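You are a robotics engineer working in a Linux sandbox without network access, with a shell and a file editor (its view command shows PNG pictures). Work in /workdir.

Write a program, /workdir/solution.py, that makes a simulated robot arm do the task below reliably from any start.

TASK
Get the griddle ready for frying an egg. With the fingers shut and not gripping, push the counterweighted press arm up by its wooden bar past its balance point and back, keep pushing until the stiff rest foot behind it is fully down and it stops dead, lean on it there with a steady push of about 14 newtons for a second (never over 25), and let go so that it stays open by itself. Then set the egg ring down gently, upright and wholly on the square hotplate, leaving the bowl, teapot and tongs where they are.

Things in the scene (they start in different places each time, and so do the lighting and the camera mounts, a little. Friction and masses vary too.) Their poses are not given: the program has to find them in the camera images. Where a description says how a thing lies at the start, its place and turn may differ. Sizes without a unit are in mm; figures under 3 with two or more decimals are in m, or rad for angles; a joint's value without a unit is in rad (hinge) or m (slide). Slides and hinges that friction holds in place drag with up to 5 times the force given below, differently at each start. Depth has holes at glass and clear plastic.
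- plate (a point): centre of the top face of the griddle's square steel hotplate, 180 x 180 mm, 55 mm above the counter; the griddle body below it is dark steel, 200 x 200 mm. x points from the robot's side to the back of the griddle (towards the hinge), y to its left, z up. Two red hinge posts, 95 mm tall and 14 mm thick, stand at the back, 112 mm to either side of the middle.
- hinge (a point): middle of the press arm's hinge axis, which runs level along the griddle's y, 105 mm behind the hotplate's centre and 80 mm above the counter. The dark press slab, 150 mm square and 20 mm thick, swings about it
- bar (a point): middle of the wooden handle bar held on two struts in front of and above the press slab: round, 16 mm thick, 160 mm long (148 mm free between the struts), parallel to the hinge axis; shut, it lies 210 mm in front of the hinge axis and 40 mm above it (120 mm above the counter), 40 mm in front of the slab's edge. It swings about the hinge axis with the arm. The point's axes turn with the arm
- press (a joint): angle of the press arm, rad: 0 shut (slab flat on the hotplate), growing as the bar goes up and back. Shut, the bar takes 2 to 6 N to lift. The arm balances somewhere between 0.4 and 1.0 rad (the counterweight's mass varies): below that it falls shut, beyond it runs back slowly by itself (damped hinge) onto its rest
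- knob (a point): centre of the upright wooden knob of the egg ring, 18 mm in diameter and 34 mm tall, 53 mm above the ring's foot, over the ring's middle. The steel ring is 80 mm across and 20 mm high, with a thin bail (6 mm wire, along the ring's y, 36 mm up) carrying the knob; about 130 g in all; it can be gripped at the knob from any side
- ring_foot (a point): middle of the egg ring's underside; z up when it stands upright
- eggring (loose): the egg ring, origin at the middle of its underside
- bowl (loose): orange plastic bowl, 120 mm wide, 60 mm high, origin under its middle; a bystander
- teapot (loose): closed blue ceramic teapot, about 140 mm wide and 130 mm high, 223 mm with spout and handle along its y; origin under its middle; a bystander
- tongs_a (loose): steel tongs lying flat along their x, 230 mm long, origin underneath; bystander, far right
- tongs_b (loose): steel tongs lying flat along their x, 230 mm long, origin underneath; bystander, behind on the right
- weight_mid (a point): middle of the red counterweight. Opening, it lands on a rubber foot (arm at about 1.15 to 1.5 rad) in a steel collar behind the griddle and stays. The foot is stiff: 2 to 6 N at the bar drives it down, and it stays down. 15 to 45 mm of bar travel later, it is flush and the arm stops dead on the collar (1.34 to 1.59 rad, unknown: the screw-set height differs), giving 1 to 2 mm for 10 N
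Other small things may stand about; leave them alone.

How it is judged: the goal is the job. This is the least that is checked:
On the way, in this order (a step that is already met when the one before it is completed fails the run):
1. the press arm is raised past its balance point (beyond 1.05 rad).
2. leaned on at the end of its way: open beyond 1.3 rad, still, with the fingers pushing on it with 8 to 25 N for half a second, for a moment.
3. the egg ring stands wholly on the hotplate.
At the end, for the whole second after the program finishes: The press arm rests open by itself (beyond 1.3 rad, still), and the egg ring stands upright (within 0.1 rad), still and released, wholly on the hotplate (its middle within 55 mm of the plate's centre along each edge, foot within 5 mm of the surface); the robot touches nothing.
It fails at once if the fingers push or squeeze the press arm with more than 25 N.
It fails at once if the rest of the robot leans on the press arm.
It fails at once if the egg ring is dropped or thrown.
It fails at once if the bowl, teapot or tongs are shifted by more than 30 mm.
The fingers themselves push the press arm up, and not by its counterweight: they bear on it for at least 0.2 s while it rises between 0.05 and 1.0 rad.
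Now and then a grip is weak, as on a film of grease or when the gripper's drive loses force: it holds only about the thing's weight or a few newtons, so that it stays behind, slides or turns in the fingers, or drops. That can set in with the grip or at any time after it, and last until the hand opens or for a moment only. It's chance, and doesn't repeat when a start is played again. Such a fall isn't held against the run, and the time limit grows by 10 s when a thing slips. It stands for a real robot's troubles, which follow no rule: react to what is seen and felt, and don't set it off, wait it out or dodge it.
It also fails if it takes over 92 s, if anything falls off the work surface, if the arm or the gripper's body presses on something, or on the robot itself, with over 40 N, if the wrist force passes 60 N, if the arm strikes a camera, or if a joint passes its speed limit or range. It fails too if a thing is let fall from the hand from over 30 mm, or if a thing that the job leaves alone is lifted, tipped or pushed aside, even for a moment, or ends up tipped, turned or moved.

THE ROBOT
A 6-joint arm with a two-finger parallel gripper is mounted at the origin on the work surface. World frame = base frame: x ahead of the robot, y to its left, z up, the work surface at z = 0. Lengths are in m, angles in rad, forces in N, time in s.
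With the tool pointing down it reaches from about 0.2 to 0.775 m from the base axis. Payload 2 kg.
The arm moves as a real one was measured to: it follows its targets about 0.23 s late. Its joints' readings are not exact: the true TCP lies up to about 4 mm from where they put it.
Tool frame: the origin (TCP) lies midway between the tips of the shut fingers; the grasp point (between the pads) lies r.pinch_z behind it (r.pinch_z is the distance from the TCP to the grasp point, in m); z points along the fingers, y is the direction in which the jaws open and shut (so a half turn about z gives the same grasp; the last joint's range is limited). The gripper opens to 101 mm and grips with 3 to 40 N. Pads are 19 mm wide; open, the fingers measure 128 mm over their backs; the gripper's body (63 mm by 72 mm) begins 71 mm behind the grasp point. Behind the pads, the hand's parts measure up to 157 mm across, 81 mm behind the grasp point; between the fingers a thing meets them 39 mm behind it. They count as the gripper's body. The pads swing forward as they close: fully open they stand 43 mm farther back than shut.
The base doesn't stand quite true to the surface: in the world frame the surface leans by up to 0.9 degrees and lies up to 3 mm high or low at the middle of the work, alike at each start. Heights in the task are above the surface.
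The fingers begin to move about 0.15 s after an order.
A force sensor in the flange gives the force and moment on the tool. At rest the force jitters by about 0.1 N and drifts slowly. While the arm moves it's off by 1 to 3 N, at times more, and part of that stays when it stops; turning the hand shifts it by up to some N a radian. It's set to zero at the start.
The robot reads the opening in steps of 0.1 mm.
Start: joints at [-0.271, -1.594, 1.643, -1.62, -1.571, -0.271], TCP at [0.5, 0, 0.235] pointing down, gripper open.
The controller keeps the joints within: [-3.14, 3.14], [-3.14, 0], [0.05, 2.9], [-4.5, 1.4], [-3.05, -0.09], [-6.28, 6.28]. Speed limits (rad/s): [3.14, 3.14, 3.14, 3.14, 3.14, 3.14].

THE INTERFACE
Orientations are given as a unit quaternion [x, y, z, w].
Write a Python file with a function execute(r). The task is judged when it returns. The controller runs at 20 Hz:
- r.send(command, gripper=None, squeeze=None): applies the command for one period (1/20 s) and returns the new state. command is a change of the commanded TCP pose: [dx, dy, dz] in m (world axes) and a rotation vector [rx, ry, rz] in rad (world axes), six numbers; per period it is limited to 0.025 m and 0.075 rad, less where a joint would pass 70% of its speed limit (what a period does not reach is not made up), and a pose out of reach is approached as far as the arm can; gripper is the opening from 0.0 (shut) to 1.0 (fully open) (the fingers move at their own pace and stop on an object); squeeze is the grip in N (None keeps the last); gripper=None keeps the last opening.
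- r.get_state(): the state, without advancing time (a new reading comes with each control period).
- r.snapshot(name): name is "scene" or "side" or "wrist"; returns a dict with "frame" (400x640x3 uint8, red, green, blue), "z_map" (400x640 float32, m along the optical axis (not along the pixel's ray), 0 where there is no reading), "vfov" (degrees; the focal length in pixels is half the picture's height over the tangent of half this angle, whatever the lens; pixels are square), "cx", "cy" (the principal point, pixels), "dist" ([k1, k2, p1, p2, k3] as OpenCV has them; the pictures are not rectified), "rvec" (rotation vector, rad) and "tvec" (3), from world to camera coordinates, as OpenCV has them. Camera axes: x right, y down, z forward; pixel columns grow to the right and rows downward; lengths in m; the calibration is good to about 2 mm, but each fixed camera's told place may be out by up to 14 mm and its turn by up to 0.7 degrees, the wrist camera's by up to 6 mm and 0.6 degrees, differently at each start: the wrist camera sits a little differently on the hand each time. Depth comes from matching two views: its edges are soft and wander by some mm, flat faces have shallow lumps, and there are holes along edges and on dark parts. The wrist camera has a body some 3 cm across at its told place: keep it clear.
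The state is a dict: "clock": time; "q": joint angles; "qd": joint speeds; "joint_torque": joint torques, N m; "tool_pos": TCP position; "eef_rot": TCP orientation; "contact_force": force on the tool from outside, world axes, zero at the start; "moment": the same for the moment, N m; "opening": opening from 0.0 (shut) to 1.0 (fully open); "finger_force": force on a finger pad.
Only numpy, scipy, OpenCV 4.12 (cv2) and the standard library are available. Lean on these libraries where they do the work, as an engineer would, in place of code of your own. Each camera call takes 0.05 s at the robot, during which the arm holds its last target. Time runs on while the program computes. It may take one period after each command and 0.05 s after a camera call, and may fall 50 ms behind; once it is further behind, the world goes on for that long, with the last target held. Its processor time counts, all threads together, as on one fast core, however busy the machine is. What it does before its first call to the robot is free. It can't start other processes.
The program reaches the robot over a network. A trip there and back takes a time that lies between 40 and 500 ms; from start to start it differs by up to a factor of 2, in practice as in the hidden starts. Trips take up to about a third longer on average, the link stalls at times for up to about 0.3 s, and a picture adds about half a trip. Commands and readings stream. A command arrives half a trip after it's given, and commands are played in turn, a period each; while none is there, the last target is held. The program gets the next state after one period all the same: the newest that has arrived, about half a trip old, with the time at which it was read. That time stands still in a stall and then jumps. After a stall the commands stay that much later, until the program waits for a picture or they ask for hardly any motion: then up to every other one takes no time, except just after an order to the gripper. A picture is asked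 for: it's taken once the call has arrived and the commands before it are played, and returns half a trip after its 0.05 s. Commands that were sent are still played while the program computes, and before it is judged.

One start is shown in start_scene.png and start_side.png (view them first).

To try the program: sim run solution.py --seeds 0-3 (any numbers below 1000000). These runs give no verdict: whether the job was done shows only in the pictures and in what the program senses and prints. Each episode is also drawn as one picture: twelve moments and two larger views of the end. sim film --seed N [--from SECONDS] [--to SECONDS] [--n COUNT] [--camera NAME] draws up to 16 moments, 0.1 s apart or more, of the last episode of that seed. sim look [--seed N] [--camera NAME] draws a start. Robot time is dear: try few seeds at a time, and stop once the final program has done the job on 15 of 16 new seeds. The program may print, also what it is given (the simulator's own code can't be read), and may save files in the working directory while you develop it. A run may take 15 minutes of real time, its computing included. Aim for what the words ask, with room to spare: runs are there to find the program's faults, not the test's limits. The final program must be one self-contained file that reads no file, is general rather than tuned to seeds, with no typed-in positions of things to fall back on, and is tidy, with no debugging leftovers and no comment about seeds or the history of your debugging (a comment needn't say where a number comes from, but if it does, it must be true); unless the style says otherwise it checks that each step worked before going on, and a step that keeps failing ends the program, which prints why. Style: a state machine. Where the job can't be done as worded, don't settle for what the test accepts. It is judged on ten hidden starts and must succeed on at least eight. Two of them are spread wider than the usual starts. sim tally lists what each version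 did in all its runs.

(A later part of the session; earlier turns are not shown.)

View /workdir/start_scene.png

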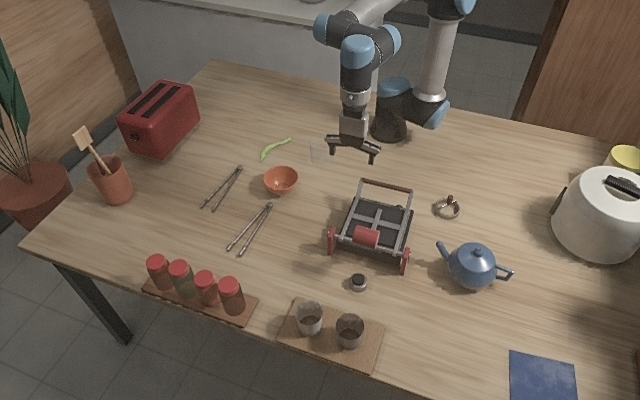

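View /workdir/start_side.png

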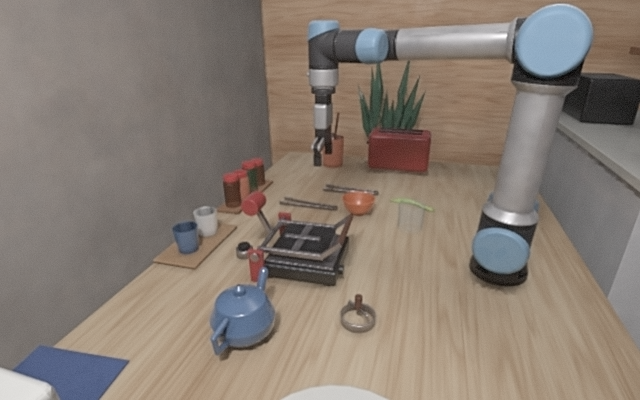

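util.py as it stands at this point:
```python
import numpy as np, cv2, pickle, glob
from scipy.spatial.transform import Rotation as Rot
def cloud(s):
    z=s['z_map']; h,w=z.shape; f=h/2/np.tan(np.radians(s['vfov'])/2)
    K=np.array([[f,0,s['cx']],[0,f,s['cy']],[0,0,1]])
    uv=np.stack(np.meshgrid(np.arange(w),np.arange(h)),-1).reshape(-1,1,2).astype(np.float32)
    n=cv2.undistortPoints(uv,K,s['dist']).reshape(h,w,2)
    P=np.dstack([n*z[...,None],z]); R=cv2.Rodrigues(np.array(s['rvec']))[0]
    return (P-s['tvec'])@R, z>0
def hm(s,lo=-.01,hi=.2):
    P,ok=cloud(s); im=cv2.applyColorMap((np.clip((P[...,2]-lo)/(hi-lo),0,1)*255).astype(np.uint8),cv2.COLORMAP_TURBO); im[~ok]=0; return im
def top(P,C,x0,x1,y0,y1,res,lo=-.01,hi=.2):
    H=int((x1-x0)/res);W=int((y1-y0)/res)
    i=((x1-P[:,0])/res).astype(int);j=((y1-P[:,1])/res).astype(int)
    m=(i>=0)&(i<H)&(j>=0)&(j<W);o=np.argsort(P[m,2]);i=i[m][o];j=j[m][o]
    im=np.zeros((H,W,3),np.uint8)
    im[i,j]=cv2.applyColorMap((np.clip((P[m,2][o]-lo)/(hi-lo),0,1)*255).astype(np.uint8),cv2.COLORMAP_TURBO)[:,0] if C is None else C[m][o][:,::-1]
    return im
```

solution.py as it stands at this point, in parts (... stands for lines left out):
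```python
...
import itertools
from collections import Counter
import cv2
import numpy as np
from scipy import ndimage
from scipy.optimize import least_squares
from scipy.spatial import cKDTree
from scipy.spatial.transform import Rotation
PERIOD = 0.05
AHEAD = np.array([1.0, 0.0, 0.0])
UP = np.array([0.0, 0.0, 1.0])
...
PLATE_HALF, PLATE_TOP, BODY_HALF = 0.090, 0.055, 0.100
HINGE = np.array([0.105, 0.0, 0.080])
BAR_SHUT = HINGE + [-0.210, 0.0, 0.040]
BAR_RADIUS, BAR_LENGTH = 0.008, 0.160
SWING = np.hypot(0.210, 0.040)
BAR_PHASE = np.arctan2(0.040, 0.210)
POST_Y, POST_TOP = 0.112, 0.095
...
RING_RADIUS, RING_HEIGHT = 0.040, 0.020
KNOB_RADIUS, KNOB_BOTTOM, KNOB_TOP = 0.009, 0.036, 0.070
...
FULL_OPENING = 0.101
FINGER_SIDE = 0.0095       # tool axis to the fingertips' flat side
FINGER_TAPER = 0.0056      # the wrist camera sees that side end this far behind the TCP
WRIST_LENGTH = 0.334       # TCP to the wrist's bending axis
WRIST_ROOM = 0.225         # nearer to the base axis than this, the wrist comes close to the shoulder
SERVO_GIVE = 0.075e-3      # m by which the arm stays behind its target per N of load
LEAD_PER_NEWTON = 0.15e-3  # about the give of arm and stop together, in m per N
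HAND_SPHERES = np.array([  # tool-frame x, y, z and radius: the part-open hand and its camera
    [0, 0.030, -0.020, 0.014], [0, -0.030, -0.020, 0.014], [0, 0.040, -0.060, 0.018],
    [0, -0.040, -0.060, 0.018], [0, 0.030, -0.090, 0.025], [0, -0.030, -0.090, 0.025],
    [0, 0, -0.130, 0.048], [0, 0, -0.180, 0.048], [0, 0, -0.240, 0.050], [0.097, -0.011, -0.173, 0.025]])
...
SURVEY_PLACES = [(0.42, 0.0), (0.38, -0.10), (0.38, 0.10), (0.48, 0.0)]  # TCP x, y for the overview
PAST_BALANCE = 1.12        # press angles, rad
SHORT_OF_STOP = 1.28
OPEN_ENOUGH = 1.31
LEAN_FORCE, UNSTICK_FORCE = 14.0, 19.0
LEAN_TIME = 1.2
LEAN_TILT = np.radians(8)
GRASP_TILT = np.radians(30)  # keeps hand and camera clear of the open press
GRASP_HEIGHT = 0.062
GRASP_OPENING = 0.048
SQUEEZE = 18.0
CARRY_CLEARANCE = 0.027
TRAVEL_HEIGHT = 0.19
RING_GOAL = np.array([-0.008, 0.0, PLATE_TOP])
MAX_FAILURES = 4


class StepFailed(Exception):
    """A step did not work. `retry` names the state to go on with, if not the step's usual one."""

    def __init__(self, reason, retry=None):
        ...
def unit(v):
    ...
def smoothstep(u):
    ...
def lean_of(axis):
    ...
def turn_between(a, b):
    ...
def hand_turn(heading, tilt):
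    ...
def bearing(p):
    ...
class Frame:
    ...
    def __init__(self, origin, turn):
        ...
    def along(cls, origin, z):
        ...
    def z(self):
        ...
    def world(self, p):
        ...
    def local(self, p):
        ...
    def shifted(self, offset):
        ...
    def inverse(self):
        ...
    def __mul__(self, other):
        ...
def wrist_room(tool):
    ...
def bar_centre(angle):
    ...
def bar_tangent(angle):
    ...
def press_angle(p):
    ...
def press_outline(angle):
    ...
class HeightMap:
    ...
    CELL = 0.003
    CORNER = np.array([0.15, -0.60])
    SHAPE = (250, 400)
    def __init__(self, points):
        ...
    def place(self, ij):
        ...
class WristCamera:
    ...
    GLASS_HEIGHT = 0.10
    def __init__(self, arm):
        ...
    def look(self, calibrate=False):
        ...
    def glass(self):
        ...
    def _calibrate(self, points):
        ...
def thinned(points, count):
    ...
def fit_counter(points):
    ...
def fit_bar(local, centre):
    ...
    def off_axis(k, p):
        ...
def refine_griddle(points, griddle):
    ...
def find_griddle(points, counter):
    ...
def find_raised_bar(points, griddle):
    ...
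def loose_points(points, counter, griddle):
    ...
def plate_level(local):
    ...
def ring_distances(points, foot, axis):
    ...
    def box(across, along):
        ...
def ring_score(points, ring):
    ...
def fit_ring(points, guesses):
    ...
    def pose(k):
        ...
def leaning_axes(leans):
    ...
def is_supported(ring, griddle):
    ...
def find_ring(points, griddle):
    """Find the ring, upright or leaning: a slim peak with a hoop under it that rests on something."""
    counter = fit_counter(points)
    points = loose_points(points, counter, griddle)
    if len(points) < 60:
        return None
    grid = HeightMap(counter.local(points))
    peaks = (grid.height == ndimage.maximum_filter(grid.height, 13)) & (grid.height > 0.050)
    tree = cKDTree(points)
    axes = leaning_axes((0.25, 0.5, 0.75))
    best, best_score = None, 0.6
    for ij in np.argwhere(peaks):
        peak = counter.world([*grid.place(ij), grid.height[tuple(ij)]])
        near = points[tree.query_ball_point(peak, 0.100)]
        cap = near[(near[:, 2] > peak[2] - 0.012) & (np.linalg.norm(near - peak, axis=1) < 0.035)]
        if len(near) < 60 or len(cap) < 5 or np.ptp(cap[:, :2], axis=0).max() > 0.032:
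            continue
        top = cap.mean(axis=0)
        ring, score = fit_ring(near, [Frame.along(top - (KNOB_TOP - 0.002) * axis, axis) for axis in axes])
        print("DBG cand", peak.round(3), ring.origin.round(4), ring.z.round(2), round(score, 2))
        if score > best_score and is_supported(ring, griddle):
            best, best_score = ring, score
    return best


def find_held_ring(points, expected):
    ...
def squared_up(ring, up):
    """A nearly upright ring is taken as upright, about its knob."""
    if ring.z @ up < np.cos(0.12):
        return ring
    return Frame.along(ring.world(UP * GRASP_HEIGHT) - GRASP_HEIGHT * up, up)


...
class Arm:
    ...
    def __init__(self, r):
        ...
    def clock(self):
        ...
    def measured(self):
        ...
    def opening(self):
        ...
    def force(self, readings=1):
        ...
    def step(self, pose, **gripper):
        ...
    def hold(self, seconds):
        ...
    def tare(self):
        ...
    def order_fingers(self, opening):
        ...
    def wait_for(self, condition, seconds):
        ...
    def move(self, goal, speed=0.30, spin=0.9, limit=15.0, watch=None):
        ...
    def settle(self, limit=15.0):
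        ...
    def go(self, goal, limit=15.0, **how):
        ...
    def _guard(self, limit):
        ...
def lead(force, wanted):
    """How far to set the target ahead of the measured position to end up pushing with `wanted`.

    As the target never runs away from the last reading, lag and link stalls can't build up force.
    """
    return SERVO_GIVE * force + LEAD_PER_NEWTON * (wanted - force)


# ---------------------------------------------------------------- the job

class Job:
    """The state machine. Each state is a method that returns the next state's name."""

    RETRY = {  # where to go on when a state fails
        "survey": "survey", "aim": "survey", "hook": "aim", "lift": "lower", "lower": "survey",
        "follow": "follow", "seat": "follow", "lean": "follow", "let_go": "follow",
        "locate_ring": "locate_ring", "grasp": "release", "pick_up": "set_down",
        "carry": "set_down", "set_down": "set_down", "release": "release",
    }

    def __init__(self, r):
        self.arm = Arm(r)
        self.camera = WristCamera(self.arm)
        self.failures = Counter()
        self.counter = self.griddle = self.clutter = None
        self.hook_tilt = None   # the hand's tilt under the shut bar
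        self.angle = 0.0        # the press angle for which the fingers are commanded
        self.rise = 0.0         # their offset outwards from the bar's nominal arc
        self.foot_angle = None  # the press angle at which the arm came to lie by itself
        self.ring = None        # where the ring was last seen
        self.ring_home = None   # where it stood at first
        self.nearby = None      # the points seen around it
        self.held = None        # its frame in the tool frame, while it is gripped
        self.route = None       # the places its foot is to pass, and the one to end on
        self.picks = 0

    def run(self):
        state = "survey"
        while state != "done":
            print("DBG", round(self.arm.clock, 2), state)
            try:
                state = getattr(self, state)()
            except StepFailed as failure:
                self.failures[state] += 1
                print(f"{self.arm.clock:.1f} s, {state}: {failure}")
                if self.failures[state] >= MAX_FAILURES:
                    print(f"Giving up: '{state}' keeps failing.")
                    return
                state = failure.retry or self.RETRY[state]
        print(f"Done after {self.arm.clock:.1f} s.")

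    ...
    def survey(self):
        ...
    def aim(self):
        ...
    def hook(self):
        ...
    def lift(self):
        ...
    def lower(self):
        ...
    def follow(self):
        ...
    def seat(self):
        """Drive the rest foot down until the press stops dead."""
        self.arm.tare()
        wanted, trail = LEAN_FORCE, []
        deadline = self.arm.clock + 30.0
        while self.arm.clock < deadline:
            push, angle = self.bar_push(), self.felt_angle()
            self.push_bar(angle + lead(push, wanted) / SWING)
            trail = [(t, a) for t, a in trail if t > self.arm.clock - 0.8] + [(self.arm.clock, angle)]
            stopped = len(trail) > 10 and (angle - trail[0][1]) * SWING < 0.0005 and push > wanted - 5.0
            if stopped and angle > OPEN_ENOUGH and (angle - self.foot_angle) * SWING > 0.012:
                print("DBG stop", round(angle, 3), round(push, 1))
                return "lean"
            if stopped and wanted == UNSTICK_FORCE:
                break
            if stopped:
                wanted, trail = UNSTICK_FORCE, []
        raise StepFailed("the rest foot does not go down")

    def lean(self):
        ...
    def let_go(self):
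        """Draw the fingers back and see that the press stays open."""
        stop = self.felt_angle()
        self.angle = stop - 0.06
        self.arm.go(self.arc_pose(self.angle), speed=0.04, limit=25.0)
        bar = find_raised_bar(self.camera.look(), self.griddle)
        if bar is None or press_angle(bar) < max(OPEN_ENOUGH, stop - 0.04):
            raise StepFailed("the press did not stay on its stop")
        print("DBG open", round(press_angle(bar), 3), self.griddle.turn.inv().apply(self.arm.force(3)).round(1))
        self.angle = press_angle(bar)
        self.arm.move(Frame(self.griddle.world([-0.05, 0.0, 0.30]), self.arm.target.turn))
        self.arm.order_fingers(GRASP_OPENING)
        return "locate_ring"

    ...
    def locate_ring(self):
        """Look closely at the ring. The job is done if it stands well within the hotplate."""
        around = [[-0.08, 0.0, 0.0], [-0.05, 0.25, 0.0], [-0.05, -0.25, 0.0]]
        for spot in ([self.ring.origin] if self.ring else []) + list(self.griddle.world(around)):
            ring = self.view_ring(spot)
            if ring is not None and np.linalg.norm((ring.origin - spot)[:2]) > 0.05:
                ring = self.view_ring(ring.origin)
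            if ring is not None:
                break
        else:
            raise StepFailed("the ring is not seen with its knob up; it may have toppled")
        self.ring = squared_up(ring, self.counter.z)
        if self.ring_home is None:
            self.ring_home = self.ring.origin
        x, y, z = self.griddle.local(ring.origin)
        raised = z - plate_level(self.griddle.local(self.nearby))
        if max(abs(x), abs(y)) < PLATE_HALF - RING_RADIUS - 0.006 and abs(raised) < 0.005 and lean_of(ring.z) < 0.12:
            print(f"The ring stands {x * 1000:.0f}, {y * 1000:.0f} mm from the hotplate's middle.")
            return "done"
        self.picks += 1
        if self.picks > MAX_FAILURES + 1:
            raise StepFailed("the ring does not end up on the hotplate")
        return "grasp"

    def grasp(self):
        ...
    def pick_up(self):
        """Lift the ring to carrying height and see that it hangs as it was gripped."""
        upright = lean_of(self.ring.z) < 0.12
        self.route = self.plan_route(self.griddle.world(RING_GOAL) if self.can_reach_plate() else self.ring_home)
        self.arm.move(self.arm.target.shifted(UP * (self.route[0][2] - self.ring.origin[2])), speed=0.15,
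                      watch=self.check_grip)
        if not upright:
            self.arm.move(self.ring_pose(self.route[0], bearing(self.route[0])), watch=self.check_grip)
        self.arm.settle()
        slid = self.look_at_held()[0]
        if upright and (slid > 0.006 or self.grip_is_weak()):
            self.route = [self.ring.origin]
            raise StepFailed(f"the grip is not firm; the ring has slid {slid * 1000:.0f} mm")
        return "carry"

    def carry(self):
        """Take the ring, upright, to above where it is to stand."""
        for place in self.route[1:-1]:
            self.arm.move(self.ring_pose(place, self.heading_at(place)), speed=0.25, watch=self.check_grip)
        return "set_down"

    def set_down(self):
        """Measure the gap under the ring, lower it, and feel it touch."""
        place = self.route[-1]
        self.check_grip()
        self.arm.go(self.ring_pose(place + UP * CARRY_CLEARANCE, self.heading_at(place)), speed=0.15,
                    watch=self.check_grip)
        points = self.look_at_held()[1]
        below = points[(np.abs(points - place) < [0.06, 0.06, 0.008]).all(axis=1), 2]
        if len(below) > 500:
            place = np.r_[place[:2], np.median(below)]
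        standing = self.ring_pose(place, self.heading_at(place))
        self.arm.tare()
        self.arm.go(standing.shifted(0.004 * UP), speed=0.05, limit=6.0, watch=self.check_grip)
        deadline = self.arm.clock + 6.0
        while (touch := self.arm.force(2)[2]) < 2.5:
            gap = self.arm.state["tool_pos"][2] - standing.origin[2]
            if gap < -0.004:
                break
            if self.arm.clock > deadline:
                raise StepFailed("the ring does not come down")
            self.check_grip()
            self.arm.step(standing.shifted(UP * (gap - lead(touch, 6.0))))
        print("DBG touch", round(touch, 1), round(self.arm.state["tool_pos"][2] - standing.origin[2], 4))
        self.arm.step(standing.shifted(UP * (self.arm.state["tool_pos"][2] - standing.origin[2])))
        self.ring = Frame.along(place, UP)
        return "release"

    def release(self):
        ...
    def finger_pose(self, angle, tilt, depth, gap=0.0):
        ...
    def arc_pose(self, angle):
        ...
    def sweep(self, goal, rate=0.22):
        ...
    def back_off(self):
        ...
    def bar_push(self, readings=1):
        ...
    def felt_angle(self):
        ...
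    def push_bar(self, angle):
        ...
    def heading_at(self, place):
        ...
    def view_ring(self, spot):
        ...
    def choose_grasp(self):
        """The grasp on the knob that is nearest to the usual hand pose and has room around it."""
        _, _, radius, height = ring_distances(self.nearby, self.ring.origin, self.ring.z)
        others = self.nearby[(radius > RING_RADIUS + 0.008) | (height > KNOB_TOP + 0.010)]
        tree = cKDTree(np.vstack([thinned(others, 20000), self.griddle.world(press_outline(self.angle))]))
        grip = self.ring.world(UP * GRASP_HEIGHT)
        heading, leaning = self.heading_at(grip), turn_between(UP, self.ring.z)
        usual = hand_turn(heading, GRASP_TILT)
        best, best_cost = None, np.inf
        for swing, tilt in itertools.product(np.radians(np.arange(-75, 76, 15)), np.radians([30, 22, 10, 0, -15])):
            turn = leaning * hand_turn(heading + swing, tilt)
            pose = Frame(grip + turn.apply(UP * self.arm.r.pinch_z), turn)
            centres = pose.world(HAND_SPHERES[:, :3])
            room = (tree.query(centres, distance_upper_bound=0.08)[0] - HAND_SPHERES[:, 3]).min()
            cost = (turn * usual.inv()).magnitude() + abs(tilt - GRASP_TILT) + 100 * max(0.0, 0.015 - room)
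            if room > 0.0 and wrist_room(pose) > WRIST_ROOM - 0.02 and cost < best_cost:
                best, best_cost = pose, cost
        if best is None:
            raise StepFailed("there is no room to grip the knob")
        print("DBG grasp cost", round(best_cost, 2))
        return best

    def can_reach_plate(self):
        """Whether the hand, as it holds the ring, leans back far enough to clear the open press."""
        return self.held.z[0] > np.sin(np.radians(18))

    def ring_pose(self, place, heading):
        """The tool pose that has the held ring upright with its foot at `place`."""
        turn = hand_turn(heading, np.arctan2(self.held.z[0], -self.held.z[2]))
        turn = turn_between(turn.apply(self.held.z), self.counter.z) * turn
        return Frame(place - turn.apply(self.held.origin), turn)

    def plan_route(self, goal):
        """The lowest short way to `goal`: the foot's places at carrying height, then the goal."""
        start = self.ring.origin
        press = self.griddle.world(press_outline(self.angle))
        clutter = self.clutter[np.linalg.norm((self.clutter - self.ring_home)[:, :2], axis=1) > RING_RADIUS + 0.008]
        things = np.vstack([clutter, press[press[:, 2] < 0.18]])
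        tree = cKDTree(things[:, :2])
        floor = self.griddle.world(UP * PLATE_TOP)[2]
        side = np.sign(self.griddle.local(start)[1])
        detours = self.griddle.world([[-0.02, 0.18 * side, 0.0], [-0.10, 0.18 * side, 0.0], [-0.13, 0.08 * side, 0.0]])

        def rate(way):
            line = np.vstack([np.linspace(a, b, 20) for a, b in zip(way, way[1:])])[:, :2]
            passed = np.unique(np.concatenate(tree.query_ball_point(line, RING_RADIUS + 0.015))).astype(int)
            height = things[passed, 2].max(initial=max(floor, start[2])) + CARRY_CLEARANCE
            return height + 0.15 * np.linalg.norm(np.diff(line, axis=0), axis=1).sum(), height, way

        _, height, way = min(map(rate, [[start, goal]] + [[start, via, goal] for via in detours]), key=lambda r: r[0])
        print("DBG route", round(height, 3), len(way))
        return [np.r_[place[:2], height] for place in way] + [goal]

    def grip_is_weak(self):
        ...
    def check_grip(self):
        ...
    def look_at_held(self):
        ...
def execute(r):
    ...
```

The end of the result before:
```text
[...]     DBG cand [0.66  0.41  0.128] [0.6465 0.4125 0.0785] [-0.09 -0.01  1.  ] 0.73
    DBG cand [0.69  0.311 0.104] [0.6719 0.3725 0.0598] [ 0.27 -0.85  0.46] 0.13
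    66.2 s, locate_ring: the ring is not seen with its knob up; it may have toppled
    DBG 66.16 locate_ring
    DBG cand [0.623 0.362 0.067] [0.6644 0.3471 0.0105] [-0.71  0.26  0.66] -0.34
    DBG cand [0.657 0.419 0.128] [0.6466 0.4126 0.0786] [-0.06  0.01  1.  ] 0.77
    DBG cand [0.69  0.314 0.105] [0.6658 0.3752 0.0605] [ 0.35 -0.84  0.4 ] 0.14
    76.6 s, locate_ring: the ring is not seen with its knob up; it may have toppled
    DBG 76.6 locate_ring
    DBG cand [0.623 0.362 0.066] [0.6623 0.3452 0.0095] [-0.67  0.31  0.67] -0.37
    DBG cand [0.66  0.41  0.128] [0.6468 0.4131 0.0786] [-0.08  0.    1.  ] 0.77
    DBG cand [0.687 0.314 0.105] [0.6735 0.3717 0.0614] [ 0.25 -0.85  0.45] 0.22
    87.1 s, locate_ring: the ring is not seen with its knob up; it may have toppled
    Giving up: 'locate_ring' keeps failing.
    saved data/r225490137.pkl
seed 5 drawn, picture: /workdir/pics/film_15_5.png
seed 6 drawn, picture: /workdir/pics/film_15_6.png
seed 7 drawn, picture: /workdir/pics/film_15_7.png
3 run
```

```bash
cd /workdir; python3 - <<'E'
from util import *
rows=[]
for f,t in (('r225485527',39),('r225490137',44)):
    log,shots=pickle.load(open('data/%s.pkl'%f,'rb'))
    k=[i for i,s in enumerate(shots) if s[2]['clock']>t][:2]; print(f,k)
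    rows.append(np.hstack([shots[k[0]][1]['frame'][...,::-1],hm(shots[k[0]][1],-.01,.12),shots[k[1]][1]['frame'][...,::-1]]))
cv2.imwrite('pics/s.png',np.vstack(rows))
E
sim film --seed 6 --from 37.3 --to 38.8 --n 16 --camera wrist
```

View /workdir/pics/s.png

```text
r225485527 [7, 8]
r225490137 [8, 9]
picture: /workdir/pics/part_1_6.png
```

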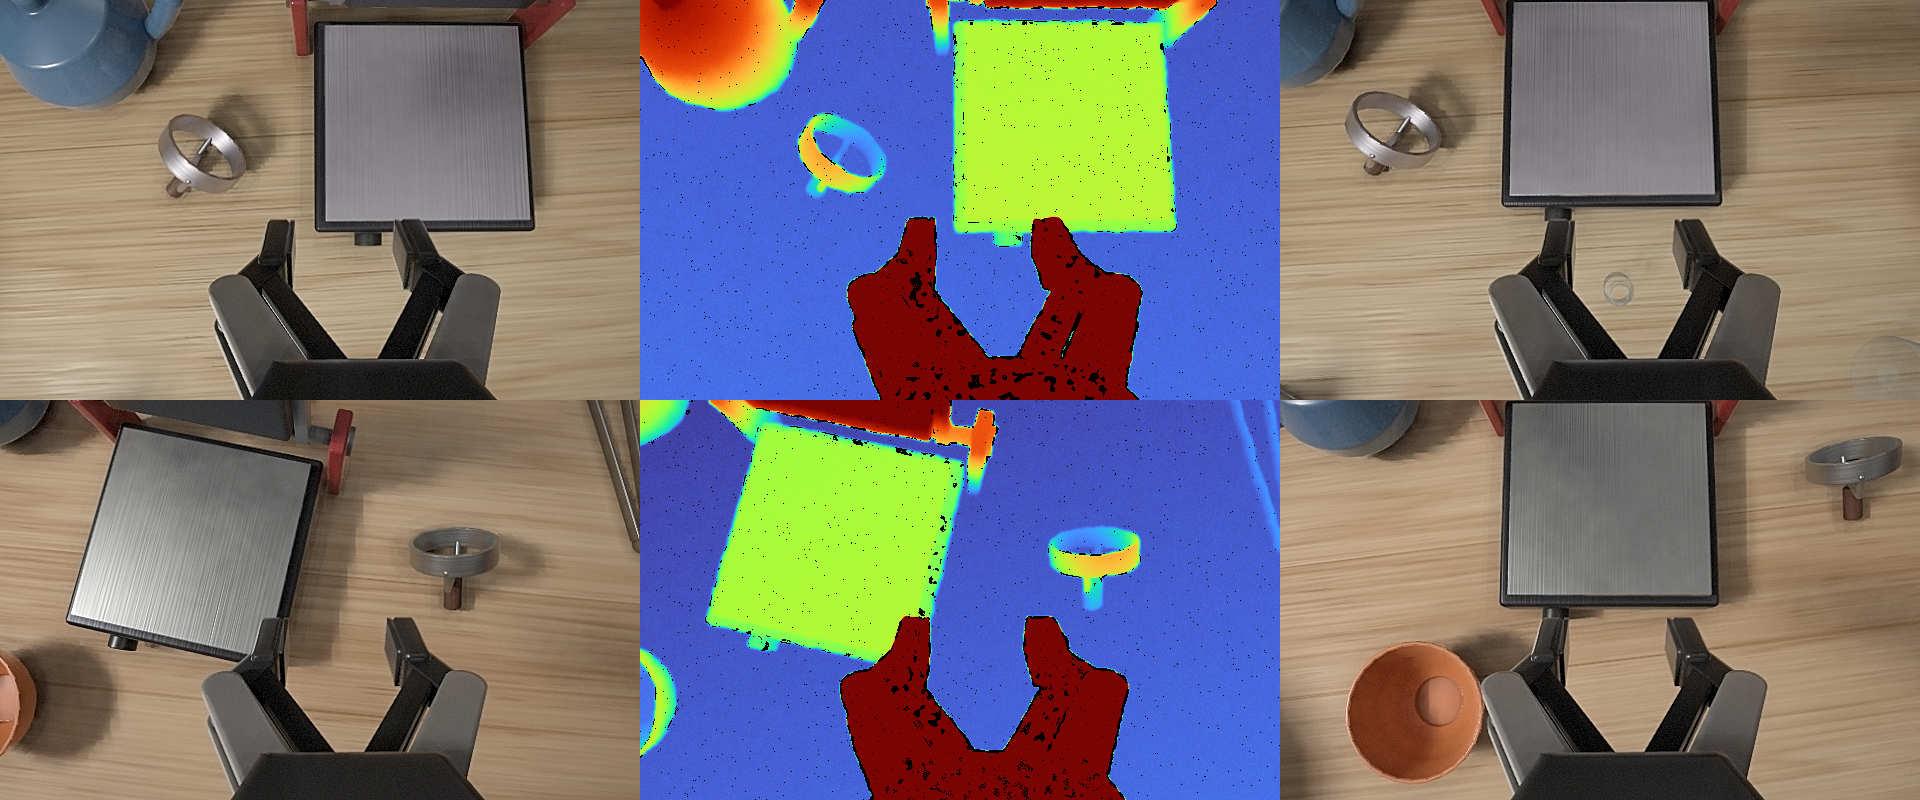

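```bash
cd /workdir; python3 - <<'E'
import re
s=open('/workdir/solution.py').read()
def rep(a,b,n=1):
    global s
    assert s.count(a)==n,(a,s.count(a))
    s=s.replace(a,b)
s=re.sub(r'\n *print\("DBG.*','',s)
rep('''    RETRY = {  # where to go on when a state fails
        "survey": "survey", "aim": "survey", "hook": "aim", "lift": "lower", "lower": "survey",
        "follow": "follow", "seat": "follow", "lean": "follow", "let_go": "follow",
        "locate_ring": "locate_ring", "grasp": "release", "pick_up": "set_down",
        "carry": "set_down", "set_down": "set_down", "release": "release",
    }
''','''    RETRY = {  # state: (where to go on when it fails, the number of failures that ends the program)
        "survey": ("survey", 4), "aim": ("survey", 3), "hook": ("aim", 3), "lift": ("lower", 3),
        "lower": ("survey", 2), "follow": ("follow", 3), "seat": ("follow", 2), "lean": ("follow", 3),
        "let_go": ("follow", 3), "locate_ring": ("locate_ring", 2), "grasp": ("release", 5),
        "pick_up": ("set_down", 4), "carry": ("set_down", 4), "set_down": ("set_down", 4),
        "release": ("release", 3),
    }
''')
rep('''                self.failures[state] += 1
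''','''                retry, limit = self.RETRY[state]
                self.failures[state] += 1
''')
rep(">= MAX_FAILURES:",">= limit:")
rep("failure.retry or self.RETRY[state]","failure.retry or retry")
rep("MAX_FAILURES = 4","MAX_PICKS = 6")
rep("self.picks > MAX_FAILURES + 1","self.picks > MAX_PICKS")
rep('''            if stopped and angle > OPEN_ENOUGH and (angle - self.foot_angle) * SWING > 0.012:
                return "lean"
            if stopped and wanted == UNSTICK_FORCE:
                break
            if stopped:
                wanted, trail = UNSTICK_FORCE, []
''','''            if not stopped:
                continue
            foot_moved = (angle - self.foot_angle) * SWING > 0.010
            if angle > OPEN_ENOUGH and (foot_moved or wanted == UNSTICK_FORCE):
                return "lean"
            if wanted == UNSTICK_FORCE:
                break
            wanted, trail = UNSTICK_FORCE, []
''')
rep('''"""Drive the rest foot down until the press stops dead."""''','''"""Drive the rest foot down until the press stops dead; a stop that comes too soon is tried harder."""''')
rep("        self.angle = press_angle(bar)\n","        self.press = self.griddle.world(press_outline(press_angle(bar)))\n")
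rep("self.griddle.world(press_outline(self.angle))]))","self.press]))")
rep('''        press = self.griddle.world(press_outline(self.angle))
''','')
rep("press[press[:, 2] < 0.18]","self.press[self.press[:, 2] < 0.18]")
rep("        self.ring = None  ","        self.press = None       # points that outline the opened press\n        self.ring = None  ")
rep('''        upright = lean_of(self.ring.z) < 0.12
        self.route = self.plan_route(self.griddle.world(RING_GOAL) if self.can_reach_plate() else self.ring_home)
        self.arm.move(self.arm.target.shifted(UP * (self.route[0][2] - self.ring.origin[2])), speed=0.15,
                      watch=self.check_grip)
        if not upright:
            self.arm.move(self.ring_pose(self.route[0], bearing(self.route[0])), watch=self.check_grip)
        self.arm.settle()
        slid = self.look_at_held()[0]
        if upright and (''','''        self.route = self.plan_route(self.griddle.world(RING_GOAL))
        self.arm.go(self.arm.target.shifted(UP * (self.route[0][2] - self.ring.origin[2])), speed=0.15,
                    watch=self.check_grip)
        slid = self.look_at_held()[0]
        if lean_of(self.ring.z) < UPRIGHT and (''')
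rep("lean_of(ring.z) < 0.12","lean_of(ring.z) < UPRIGHT")
rep("np.cos(0.12)","np.cos(UPRIGHT)")
rep("CARRY_CLEARANCE = 0.027\n","UPRIGHT = 0.10\nCARRY_CLEARANCE = 0.027\n")
rep('''    def can_reach_plate(self):
        """Whether the hand, as it holds the ring, leans back far enough to clear the open press."""
        return self.held.z[0] > np.sin(np.radians(18))

''','')
rep("np.radians([30, 22, 10, 0, -15])","GRASP_TILT + np.radians([0, -8])")
rep("leaning_axes((0.25, 0.5, 0.75))","leaning_axes((0.25, 0.5))")
rep("speed=0.25, watch","speed=0.32, watch")
rep('''limit=6.0, watch=self.check_grip)
''','''limit=6.0, watch=self.check_grip)
        self.arm.tare()
''')
open('/workdir/solution.py','w').write(s)
E
python3 -m pyflakes solution.py 2>/dev/null; awk 'length>120' solution.py; sed -n '/^class Job/,$p' solution.py
```

```bash
cd /workdir; sim run solution.py --seeds 100-107
```

```text
class Job:
    """The state machine. Each state is a method that returns the next state's name."""

    RETRY = {  # state: (where to go on when it fails, the number of failures that ends the program)
        "survey": ("survey", 4), "aim": ("survey", 3), "hook": ("aim", 3), "lift": ("lower", 3),
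        "lower": ("survey", 2), "follow": ("follow", 3), "seat": ("follow", 2), "lean": ("follow", 3),
        "let_go": ("follow", 3), "locate_ring": ("locate_ring", 2), "grasp": ("release", 5),
        "pick_up": ("set_down", 4), "carry": ("set_down", 4), "set_down": ("set_down", 4),
        "release": ("release", 3),
    }

    def __init__(self, r):
        self.arm = Arm(r)
        self.camera = WristCamera(self.arm)
        self.failures = Counter()
        self.counter = self.griddle = self.clutter = None
        self.hook_tilt = None   # the hand's tilt under the shut bar
        self.angle = 0.0        # the press angle for which the fingers are commanded
        self.rise = 0.0         # their offset outwards from the bar's nominal arc
        self.foot_angle = None  # the press angle at which the arm came to lie by itself
        self.press = None       # points that outline the opened press
        self.ring = None        # where the ring was last seen
        self.ring_home = None   # where it stood at first
        self.nearby = None      # the points seen around it
        self.held = None        # its frame in the tool frame, while it is gripped
        self.route = None       # the places its foot is to pass, and the one to end on
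        self.picks = 0

    def run(self):
        state = "survey"
        while state != "done":
            try:
                state = getattr(self, state)()
            except StepFailed as failure:
                retry, limit = self.RETRY[state]
                self.failures[state] += 1
                print(f"{self.arm.clock:.1f} s, {state}: {failure}")
                if self.failures[state] >= limit:
                    print(f"Giving up: '{state}' keeps failing.")
                    return
                state = failure.retry or retry
        print(f"Done after {self.arm.clock:.1f} s.")

    # ---- states: the press

    def survey(self):
        """Shut the fingers and look over the counter for the griddle, the ring and what stands about."""
        x, y = SURVEY_PLACES[self.failures["survey"] % len(SURVEY_PLACES)]
        self.arm.order_fingers(0.0)
        self.arm.go(Frame([x, y, 0.39], hand_turn(0.0, np.radians(15))))
        if not self.arm.wait_for(lambda: self.arm.opening() < 0.0005, 2.0):
            raise StepFailed("the fingers do not shut")
        points = self.camera.look(calibrate=True)
        self.counter = fit_counter(points)
        self.griddle = find_griddle(points, self.counter)
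        standing = np.vstack([points[self.counter.local(points)[:, 2] > 0.03], self.camera.glass()])
        local = self.griddle.local(standing)
        self.clutter = standing[(np.abs(local[:, :2] - [0.06, 0.0]) > [0.19, 0.135]).any(axis=1)]
        self.ring = find_ring(points, self.griddle)
        return "aim"

    def aim(self):
        """Take a close look at the bar from just above and in front of it."""
        self.arm.go(self.finger_pose(0.0, np.radians(25), depth=-0.050, gap=0.010))
        griddle = refine_griddle(self.camera.look(), self.griddle)
        if griddle is None:
            raise StepFailed("the bar is not where it was seen")
        self.griddle = griddle
        tilts = np.radians(np.arange(42, 31, -1))
        self.hook_tilt = next((tilt for tilt in tilts if wrist_room(self.finger_pose(0.0, tilt, 0.025)) > WRIST_ROOM),
                              tilts[-1])
        return "hook"

    def hook(self):
        """Slide the shut fingers down past the bar and swing their flat side under it."""
        self.arm.tare()
        self.angle, self.rise = -0.020, 0.0
        self.arm.move(self.finger_pose(0.0, np.radians(25), depth=0.025, gap=0.010), speed=0.12, limit=8.0)
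        self.arm.go(self.arc_pose(self.angle), spin=0.5, limit=8.0)
        self.arm.tare()
        return "lift"

    def lift(self):
        """Push the bar up along its arc until the press is past its balance point."""
        self.sweep(PAST_BALANCE)
        return "follow"

    def lower(self):
        """After a jam, let the press down again on the fingers."""
        self.sweep(-0.020)
        return "aim"

    def follow(self):
        """See where the press has run to by itself and bring the fingers up to the bar."""
        self.back_off()
        for _ in range(6):
            bar = find_raised_bar(self.camera.look(), self.griddle)
            if bar is None:
                raise StepFailed("the bar is not seen raised", "survey" if self.foot_angle is None else None)
            seen = press_angle(bar)
            self.rise = np.hypot(*(bar - HINGE)[::2]) - SWING
            if self.foot_angle is None or seen > self.angle + 0.03:
                self.foot_angle = seen
            if seen < SHORT_OF_STOP - 0.015:
                self.sweep(SHORT_OF_STOP, rate=0.12)
                self.back_off()
            elif seen > self.angle + 0.025:
                self.sweep(seen - 0.015)
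                self.arm.settle()
            else:
                return "seat"
        raise StepFailed("the press does not come to rest")

    def seat(self):
        """Drive the rest foot down until the press stops dead; a stop that comes too soon is tried harder."""
        self.arm.tare()
        wanted, trail = LEAN_FORCE, []
        deadline = self.arm.clock + 30.0
        while self.arm.clock < deadline:
            push, angle = self.bar_push(), self.felt_angle()
            self.push_bar(angle + lead(push, wanted) / SWING)
            trail = [(t, a) for t, a in trail if t > self.arm.clock - 0.8] + [(self.arm.clock, angle)]
            stopped = len(trail) > 10 and (angle - trail[0][1]) * SWING < 0.0005 and push > wanted - 5.0
            if not stopped:
                continue
            foot_moved = (angle - self.foot_angle) * SWING > 0.010
            if angle > OPEN_ENOUGH and (foot_moved or wanted == UNSTICK_FORCE):
                return "lean"
            if wanted == UNSTICK_FORCE:
                break
            wanted, trail = UNSTICK_FORCE, []
        raise StepFailed("the rest foot does not go down")

    def lean(self):
        """Lean on the stop with a steady push."""
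        steady = []
        deadline = self.arm.clock + 8.0
        while self.arm.clock < deadline:
            push, angle = self.bar_push(3), self.felt_angle()
            if abs(push - LEAN_FORCE) > 1.0 or (steady and abs(angle - steady[0][1]) * SWING > 0.0005):
                steady = []
            steady.append((self.arm.clock, angle, push))
            if self.arm.clock - steady[0][0] >= LEAN_TIME:
                print(f"Leaned on the stop at {angle:.2f} rad with {np.mean(steady, axis=0)[2]:.1f} N.")
                return "let_go"
            self.push_bar(self.angle + (LEAN_FORCE - push) * LEAD_PER_NEWTON * PERIOD / SWING)
        raise StepFailed("the push did not become steady")

    def let_go(self):
        """Draw the fingers back and see that the press stays open."""
        stop = self.felt_angle()
        self.angle = stop - 0.06
        self.arm.go(self.arc_pose(self.angle), speed=0.04, limit=25.0)
        bar = find_raised_bar(self.camera.look(), self.griddle)
        if bar is None or press_angle(bar) < max(OPEN_ENOUGH, stop - 0.04):
            raise StepFailed("the press did not stay on its stop")
        self.press = self.griddle.world(press_outline(press_angle(bar)))
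        self.arm.move(Frame(self.griddle.world([-0.05, 0.0, 0.30]), self.arm.target.turn))
        self.arm.order_fingers(GRASP_OPENING)
        return "locate_ring"

    # ---- states: the ring

    def locate_ring(self):
        """Look closely at the ring. The job is done if it stands well within the hotplate."""
        around = [[-0.08, 0.0, 0.0], [-0.05, 0.25, 0.0], [-0.05, -0.25, 0.0]]
        for spot in ([self.ring.origin] if self.ring else []) + list(self.griddle.world(around)):
            ring = self.view_ring(spot)
            if ring is not None and np.linalg.norm((ring.origin - spot)[:2]) > 0.05:
                ring = self.view_ring(ring.origin)
            if ring is not None:
                break
        else:
            raise StepFailed("the ring is not seen with its knob up; it may have toppled")
        self.ring = squared_up(ring, self.counter.z)
        if self.ring_home is None:
            self.ring_home = self.ring.origin
        x, y, z = self.griddle.local(ring.origin)
        raised = z - plate_level(self.griddle.local(self.nearby))
        if max(abs(x), abs(y)) < PLATE_HALF - RING_RADIUS - 0.006 and abs(raised) < 0.005 and lean_of(ring.z) < UPRIGHT:
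            print(f"The ring stands {x * 1000:.0f}, {y * 1000:.0f} mm from the hotplate's middle.")
            return "done"
        self.picks += 1
        if self.picks > MAX_PICKS:
            raise StepFailed("the ring does not end up on the hotplate")
        return "grasp"

    def grasp(self):
        """Grip the ring's knob."""
        pose = self.choose_grasp()
        self.arm.move(pose.shifted(0.045 * self.ring.z))
        self.arm.go(pose, speed=0.08, limit=10.0)
        self.arm.order_fingers(0.0)
        self.arm.wait_for(lambda: self.arm.state["finger_force"] > SQUEEZE / 2 or self.arm.opening() < 0.005, 2.0)
        self.arm.hold(0.2)
        if abs(self.arm.opening() - 2 * KNOB_RADIUS) > 0.005:
            raise StepFailed("the fingers did not close on the knob")
        if self.grip_is_weak():
            raise StepFailed("the grip is weak")
        self.held = pose.inverse() * self.ring
        return "pick_up"

    def pick_up(self):
        """Lift the ring to carrying height and see that it hangs as it was gripped."""
        self.route = self.plan_route(self.griddle.world(RING_GOAL))
        self.arm.go(self.arm.target.shifted(UP * (self.route[0][2] - self.ring.origin[2])), speed=0.15,
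                    watch=self.check_grip)
        slid = self.look_at_held()[0]
        if lean_of(self.ring.z) < UPRIGHT and (slid > 0.006 or self.grip_is_weak()):
            self.route = [self.ring.origin]
            raise StepFailed(f"the grip is not firm; the ring has slid {slid * 1000:.0f} mm")
        return "carry"

    def carry(self):
        """Take the ring, upright, to above where it is to stand."""
        for place in self.route[1:-1]:
            self.arm.move(self.ring_pose(place, self.heading_at(place)), speed=0.32, watch=self.check_grip)
        return "set_down"

    def set_down(self):
        """Measure the gap under the ring, lower it, and feel it touch."""
        place = self.route[-1]
        self.check_grip()
        self.arm.go(self.ring_pose(place + UP * CARRY_CLEARANCE, self.heading_at(place)), speed=0.15,
                    watch=self.check_grip)
        points = self.look_at_held()[1]
        below = points[(np.abs(points - place) < [0.06, 0.06, 0.008]).all(axis=1), 2]
        if len(below) > 500:
            place = np.r_[place[:2], np.median(below)]
        standing = self.ring_pose(place, self.heading_at(place))
        self.arm.tare()
        self.arm.go(standing.shifted(0.004 * UP), speed=0.05, limit=6.0, watch=self.check_grip)
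        self.arm.tare()
        deadline = self.arm.clock + 6.0
        while (touch := self.arm.force(2)[2]) < 2.5:
            gap = self.arm.state["tool_pos"][2] - standing.origin[2]
            if gap < -0.004:
                break
            if self.arm.clock > deadline:
                raise StepFailed("the ring does not come down")
            self.check_grip()
            self.arm.step(standing.shifted(UP * (gap - lead(touch, 6.0))))
        self.arm.step(standing.shifted(UP * (self.arm.state["tool_pos"][2] - standing.origin[2])))
        self.ring = Frame.along(place, UP)
        return "release"

    def release(self):
        """Open the fingers and draw them off the knob."""
        self.held = None
        self.arm.order_fingers(GRASP_OPENING)
        if not self.arm.wait_for(lambda: self.arm.opening() > GRASP_OPENING - 0.005, 2.5):
            raise StepFailed("the fingers do not open")
        self.arm.move(self.arm.target.shifted(0.04 * UP), speed=0.15)
        return "locate_ring"

    # ---- helpers: the press

    def finger_pose(self, angle, tilt, depth, gap=0.0):
        """The pose with the fingers' flat side `gap` from the bar and their tips `depth` past it."""
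        turn = hand_turn(0.0, tilt)
        tcp = bar_centre(angle) - turn.apply([BAR_RADIUS + FINGER_SIDE + gap, 0.0, -depth])
        return self.griddle * Frame(tcp, turn)

    def arc_pose(self, angle):
        """The pushing pose at a press angle.

        At first the fingers are a steep ramp under the bar; they draw back as they rise, so that
        friction helps to lift. Then they turn with the press, and at last let the bar roll on them.
        """
        tilt = np.interp(angle, [0.55, 1.09], [self.hook_tilt, LEAN_TILT])
        depth = np.interp(angle, [0.0, 0.5, 1.1, 1.7], [0.025, 0.016, 0.020, 0.020 - 0.6 * BAR_RADIUS])
        return self.finger_pose(angle, tilt, depth - self.rise)

    def sweep(self, goal, rate=0.22):
        """Move the fingers along the arc to a press angle, more slowly the harder they push."""
        start, deadline = self.angle, self.arm.clock + 3.0 + 3 * abs(goal - self.angle) / rate
        while self.angle != goal:
            if self.arm.clock > deadline:
                raise StepFailed("the press jams")
            ease = min(1.0, 0.25 + 7.5 * min(abs(self.angle - start), 2 * abs(goal - self.angle)))
            if goal > self.angle:
                ease *= np.clip((15.0 - np.linalg.norm(self.arm.force(2))) / 6.0, -0.2, 1.0)
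            stride = rate * PERIOD * ease
            self.angle = goal if stride >= abs(goal - self.angle) else self.angle + np.sign(goal - start) * stride
            self.arm.step(self.arc_pose(self.angle))

    def back_off(self):
        """Take the fingers a little off the bar."""
        self.arm.settle(limit=25.0)
        self.angle -= 0.015
        self.arm.go(self.arc_pose(self.angle), limit=25.0)

    def bar_push(self, readings=1):
        """The force with which the fingers push the bar along its arc."""
        return -self.arm.force(readings) @ self.griddle.turn.apply(bar_tangent(self.angle))

    def felt_angle(self):
        """The press angle at which the bar lies against the fingers where they are now."""
        behind = self.arm.target.origin - self.arm.state["tool_pos"]
        return self.angle - behind @ self.griddle.turn.apply(bar_tangent(self.angle)) / SWING

    def push_bar(self, angle):
        """Command a press angle until the next reading, giving way to force towards or from the hinge."""
        outward = self.griddle.turn.apply(unit(bar_centre(self.angle) - HINGE))
        give = self.arm.force() @ outward * LEAD_PER_NEWTON * PERIOD
        self.angle, self.rise = angle, np.clip(self.rise + give, -0.006, 0.006)
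        fresh = self.arm.step(self.arc_pose(angle))
        while not fresh:
            fresh = self.arm.step(self.arm.target)

    # ---- helpers: the ring

    def heading_at(self, place):
        """The hand's heading at a place: square to the press over the griddle, else away from the base."""
        over_griddle = np.abs(self.griddle.local(place)[:2]).max() < BODY_HALF
        return bearing(self.griddle.turn.apply(AHEAD) if over_griddle else place)

    def view_ring(self, spot):
        """Look down at a spot, keeping clear of the open press; returns the ring's frame or None."""
        heading = self.heading_at(spot)
        tcp = self.griddle.local(spot - 0.04 * np.array([np.cos(heading), np.sin(heading), 0.0]))
        tcp[2] = TRAVEL_HEIGHT
        if abs(tcp[1]) < 0.2:
            tcp[0] = min(tcp[0], -0.02)
        pose = Frame(self.griddle.world(tcp), hand_turn(heading, GRASP_TILT))
        pose = pose.shifted(max(0.0, WRIST_ROOM - wrist_room(pose)) * unit(pose.origin * [1, 1, 0]))
        here = self.griddle.local(self.arm.target.origin)
        if here[2] < TRAVEL_HEIGHT - 0.05:
            self.arm.move(self.arm.target.shifted(UP * (TRAVEL_HEIGHT - here[2])))
        if here[1] * tcp[1] < 0 and abs(here[1]) > 0.05:
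            self.arm.move(self.griddle * Frame([-0.05, 0.0, TRAVEL_HEIGHT], hand_turn(0.0, GRASP_TILT)))
        self.arm.go(pose)
        self.arm.tare()
        self.nearby = self.camera.look()
        return find_ring(self.nearby, self.griddle)

    def choose_grasp(self):
        """The grasp on the knob that is nearest to the usual hand pose and has room around it."""
        _, _, radius, height = ring_distances(self.nearby, self.ring.origin, self.ring.z)
        others = self.nearby[(radius > RING_RADIUS + 0.008) | (height > KNOB_TOP + 0.010)]
        tree = cKDTree(np.vstack([thinned(others, 20000), self.press]))
        grip = self.ring.world(UP * GRASP_HEIGHT)
        heading, leaning = self.heading_at(grip), turn_between(UP, self.ring.z)
        usual = hand_turn(heading, GRASP_TILT)
        best, best_cost = None, np.inf
        for swing, tilt in itertools.product(np.radians(np.arange(-75, 76, 15)), GRASP_TILT + np.radians([0, -8])):
            turn = leaning * hand_turn(heading + swing, tilt)
            pose = Frame(grip + turn.apply(UP * self.arm.r.pinch_z), turn)
            centres = pose.world(HAND_SPHERES[:, :3])
            room = (tree.query(centres, distance_upper_bound=0.08)[0] - HAND_SPHERES[:, 3]).min()
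            cost = (turn * usual.inv()).magnitude() + abs(tilt - GRASP_TILT) + 100 * max(0.0, 0.015 - room)
            if room > 0.0 and wrist_room(pose) > WRIST_ROOM - 0.02 and cost < best_cost:
                best, best_cost = pose, cost
        if best is None:
            raise StepFailed("there is no room to grip the knob")
        return best

    def ring_pose(self, place, heading):
        """The tool pose that has the held ring upright with its foot at `place`."""
        turn = hand_turn(heading, np.arctan2(self.held.z[0], -self.held.z[2]))
        turn = turn_between(turn.apply(self.held.z), self.counter.z) * turn
        return Frame(place - turn.apply(self.held.origin), turn)

    def plan_route(self, goal):
        """The lowest short way to `goal`: the foot's places at carrying height, then the goal."""
        start = self.ring.origin
        clutter = self.clutter[np.linalg.norm((self.clutter - self.ring_home)[:, :2], axis=1) > RING_RADIUS + 0.008]
        things = np.vstack([clutter, self.press[self.press[:, 2] < 0.18]])
        tree = cKDTree(things[:, :2])
        floor = self.griddle.world(UP * PLATE_TOP)[2]
        side = np.sign(self.griddle.local(start)[1])
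        detours = self.griddle.world([[-0.02, 0.18 * side, 0.0], [-0.10, 0.18 * side, 0.0], [-0.13, 0.08 * side, 0.0]])

        def rate(way):
            line = np.vstack([np.linspace(a, b, 20) for a, b in zip(way, way[1:])])[:, :2]
            passed = np.unique(np.concatenate(tree.query_ball_point(line, RING_RADIUS + 0.015))).astype(int)
            height = things[passed, 2].max(initial=max(floor, start[2])) + CARRY_CLEARANCE
            return height + 0.15 * np.linalg.norm(np.diff(line, axis=0), axis=1).sum(), height, way

        _, height, way = min(map(rate, [[start, goal]] + [[start, via, goal] for via in detours]), key=lambda r: r[0])
        return [np.r_[place[:2], height] for place in way] + [goal]

    def grip_is_weak(self):
        return self.arm.state["finger_force"] < 0.6 * SQUEEZE

    def check_grip(self):
        """Notice the ring dropping out of the fingers."""
        if self.arm.opening() < KNOB_RADIUS:
            self.ring = self.arm.measured() * self.held
            raise StepFailed("the ring slipped out of the fingers", "release")

    def look_at_held(self):
        """Measure how the ring sits in the hand; returns how far it has slid, and the points seen."""
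        points = self.camera.look()
        self.check_grip()
        tool = self.arm.measured()
        expected = tool * self.held
        ring = find_held_ring(points, expected)
        if ring is None:
            return 0.0, points
        ring = squared_up(ring, expected.z)
        self.held = tool.inverse() * ring
        return -expected.local(ring.origin)[2], points


def execute(r):
    Job(r).run()
```

```text
seed 100: ran (44.73 s, 0.61 s of it while the program computed)
  peaks (forces smoothed over 0.04 s; joint_speed as a share of its limit): {'wrist_N': 14.0, 'joint_speed': 0.26}
  printed:
    Leaned on the stop at 1.41 rad with 13.4 N.
    36.8 s, set_down: the hand ran into something
    The ring stands -9, -0 mm from the hotplate's middle.
    Done after 43.3 s.
seed 101: ran (44.33 s, 0.53 s of it while the program computed)
  peaks (forces smoothed over 0.04 s; joint_speed as a share of its limit): {'wrist_N': 13.62, 'joint_speed': 0.26}
  printed:
    Leaned on the stop at 1.39 rad with 13.5 N.
    The ring stands -9, -1 mm from the hotplate's middle.
    Done after 42.9 s.
seed 102: ran (44.56 s, 0.57 s of it while the program computed)
  peaks (forces smoothed over 0.04 s; joint_speed as a share of its limit): {'wrist_N': 14.23, 'joint_speed': 0.27}
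  printed:
    Leaned on the stop at 1.39 rad with 13.4 N.
    The ring stands -9, -1 mm from the hotplate's middle.
    Done after 43.1 s.
seed 103: ran (48.06 s, 0.58 s of it while the program computed)
  peaks (forces smoothed over 0.04 s; joint_speed as a share of its limit): {'wrist_N': 14.78, 'joint_speed': 0.25}
  printed:
    Leaned on the stop at 1.51 rad with 13.6 N.
    The ring stands -9, -1 mm from the hotplate's middle.
    Done after 46.6 s.
seed 104: ran (43.34 s, 0.6 s of it while the program computed)
  peaks (forces smoothed over 0.04 s; joint_speed as a share of its limit): {'wrist_N': 14.33, 'joint_speed': 0.29}
  printed:
    Leaned on the stop at 1.42 rad with 13.4 N.
    The ring stands -8, -0 mm from the hotplate's middle.
    Done after 41.9 s.
seed 105: ran (45.73 s, 0.57 s of it while the program computed)
  peaks (forces smoothed over 0.04 s; joint_speed as a share of its limit): {'wrist_N': 14.09, 'joint_speed': 0.25}
  printed:
    Leaned on the stop at 1.39 rad with 13.4 N.
    The ring stands -9, 0 mm from the hotplate's middle.
    Done after 44.3 s.
seed 106: ran (48.38 s, 0.53 s of it while the program computed)
  peaks (forces smoothed over 0.04 s; joint_speed as a share of its limit): {'wrist_N': 14.66, 'joint_speed': 0.26}
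  printed:
    Leaned on the stop at 1.51 rad with 13.6 N.
    The ring stands -9, 0 mm from the hotplate's middle.
    Done after 47.0 s.
seed 107: ran (42.34 s, 0.54 s of it while the program computed)
  peaks (forces smoothed over 0.04 s; joint_speed as a share of its limit): {'wrist_N': 14.13, 'joint_speed': 0.26}
  printed:
    Leaned on the stop at 1.49 rad with 13.3 N.
    The ring stands -8, 0 mm from the hotplate's middle.
    Done after 40.9 s.
seed 100 drawn, picture: /workdir/pics/film_23_100.png
seed 101 drawn, picture: /workdir/pics/film_23_101.png
seed 102 drawn, picture: /workdir/pics/film_23_102.png
seed 103 drawn, picture: /workdir/pics/film_23_103.png
seed 104 drawn, picture: /workdir/pics/film_23_104.png
seed 105 drawn, picture: /workdir/pics/film_23_105.png
seed 106 drawn, picture: /workdir/pics/film_23_106.png
seed 107 drawn, picture: /workdir/pics/film_23_107.png
8 run
```

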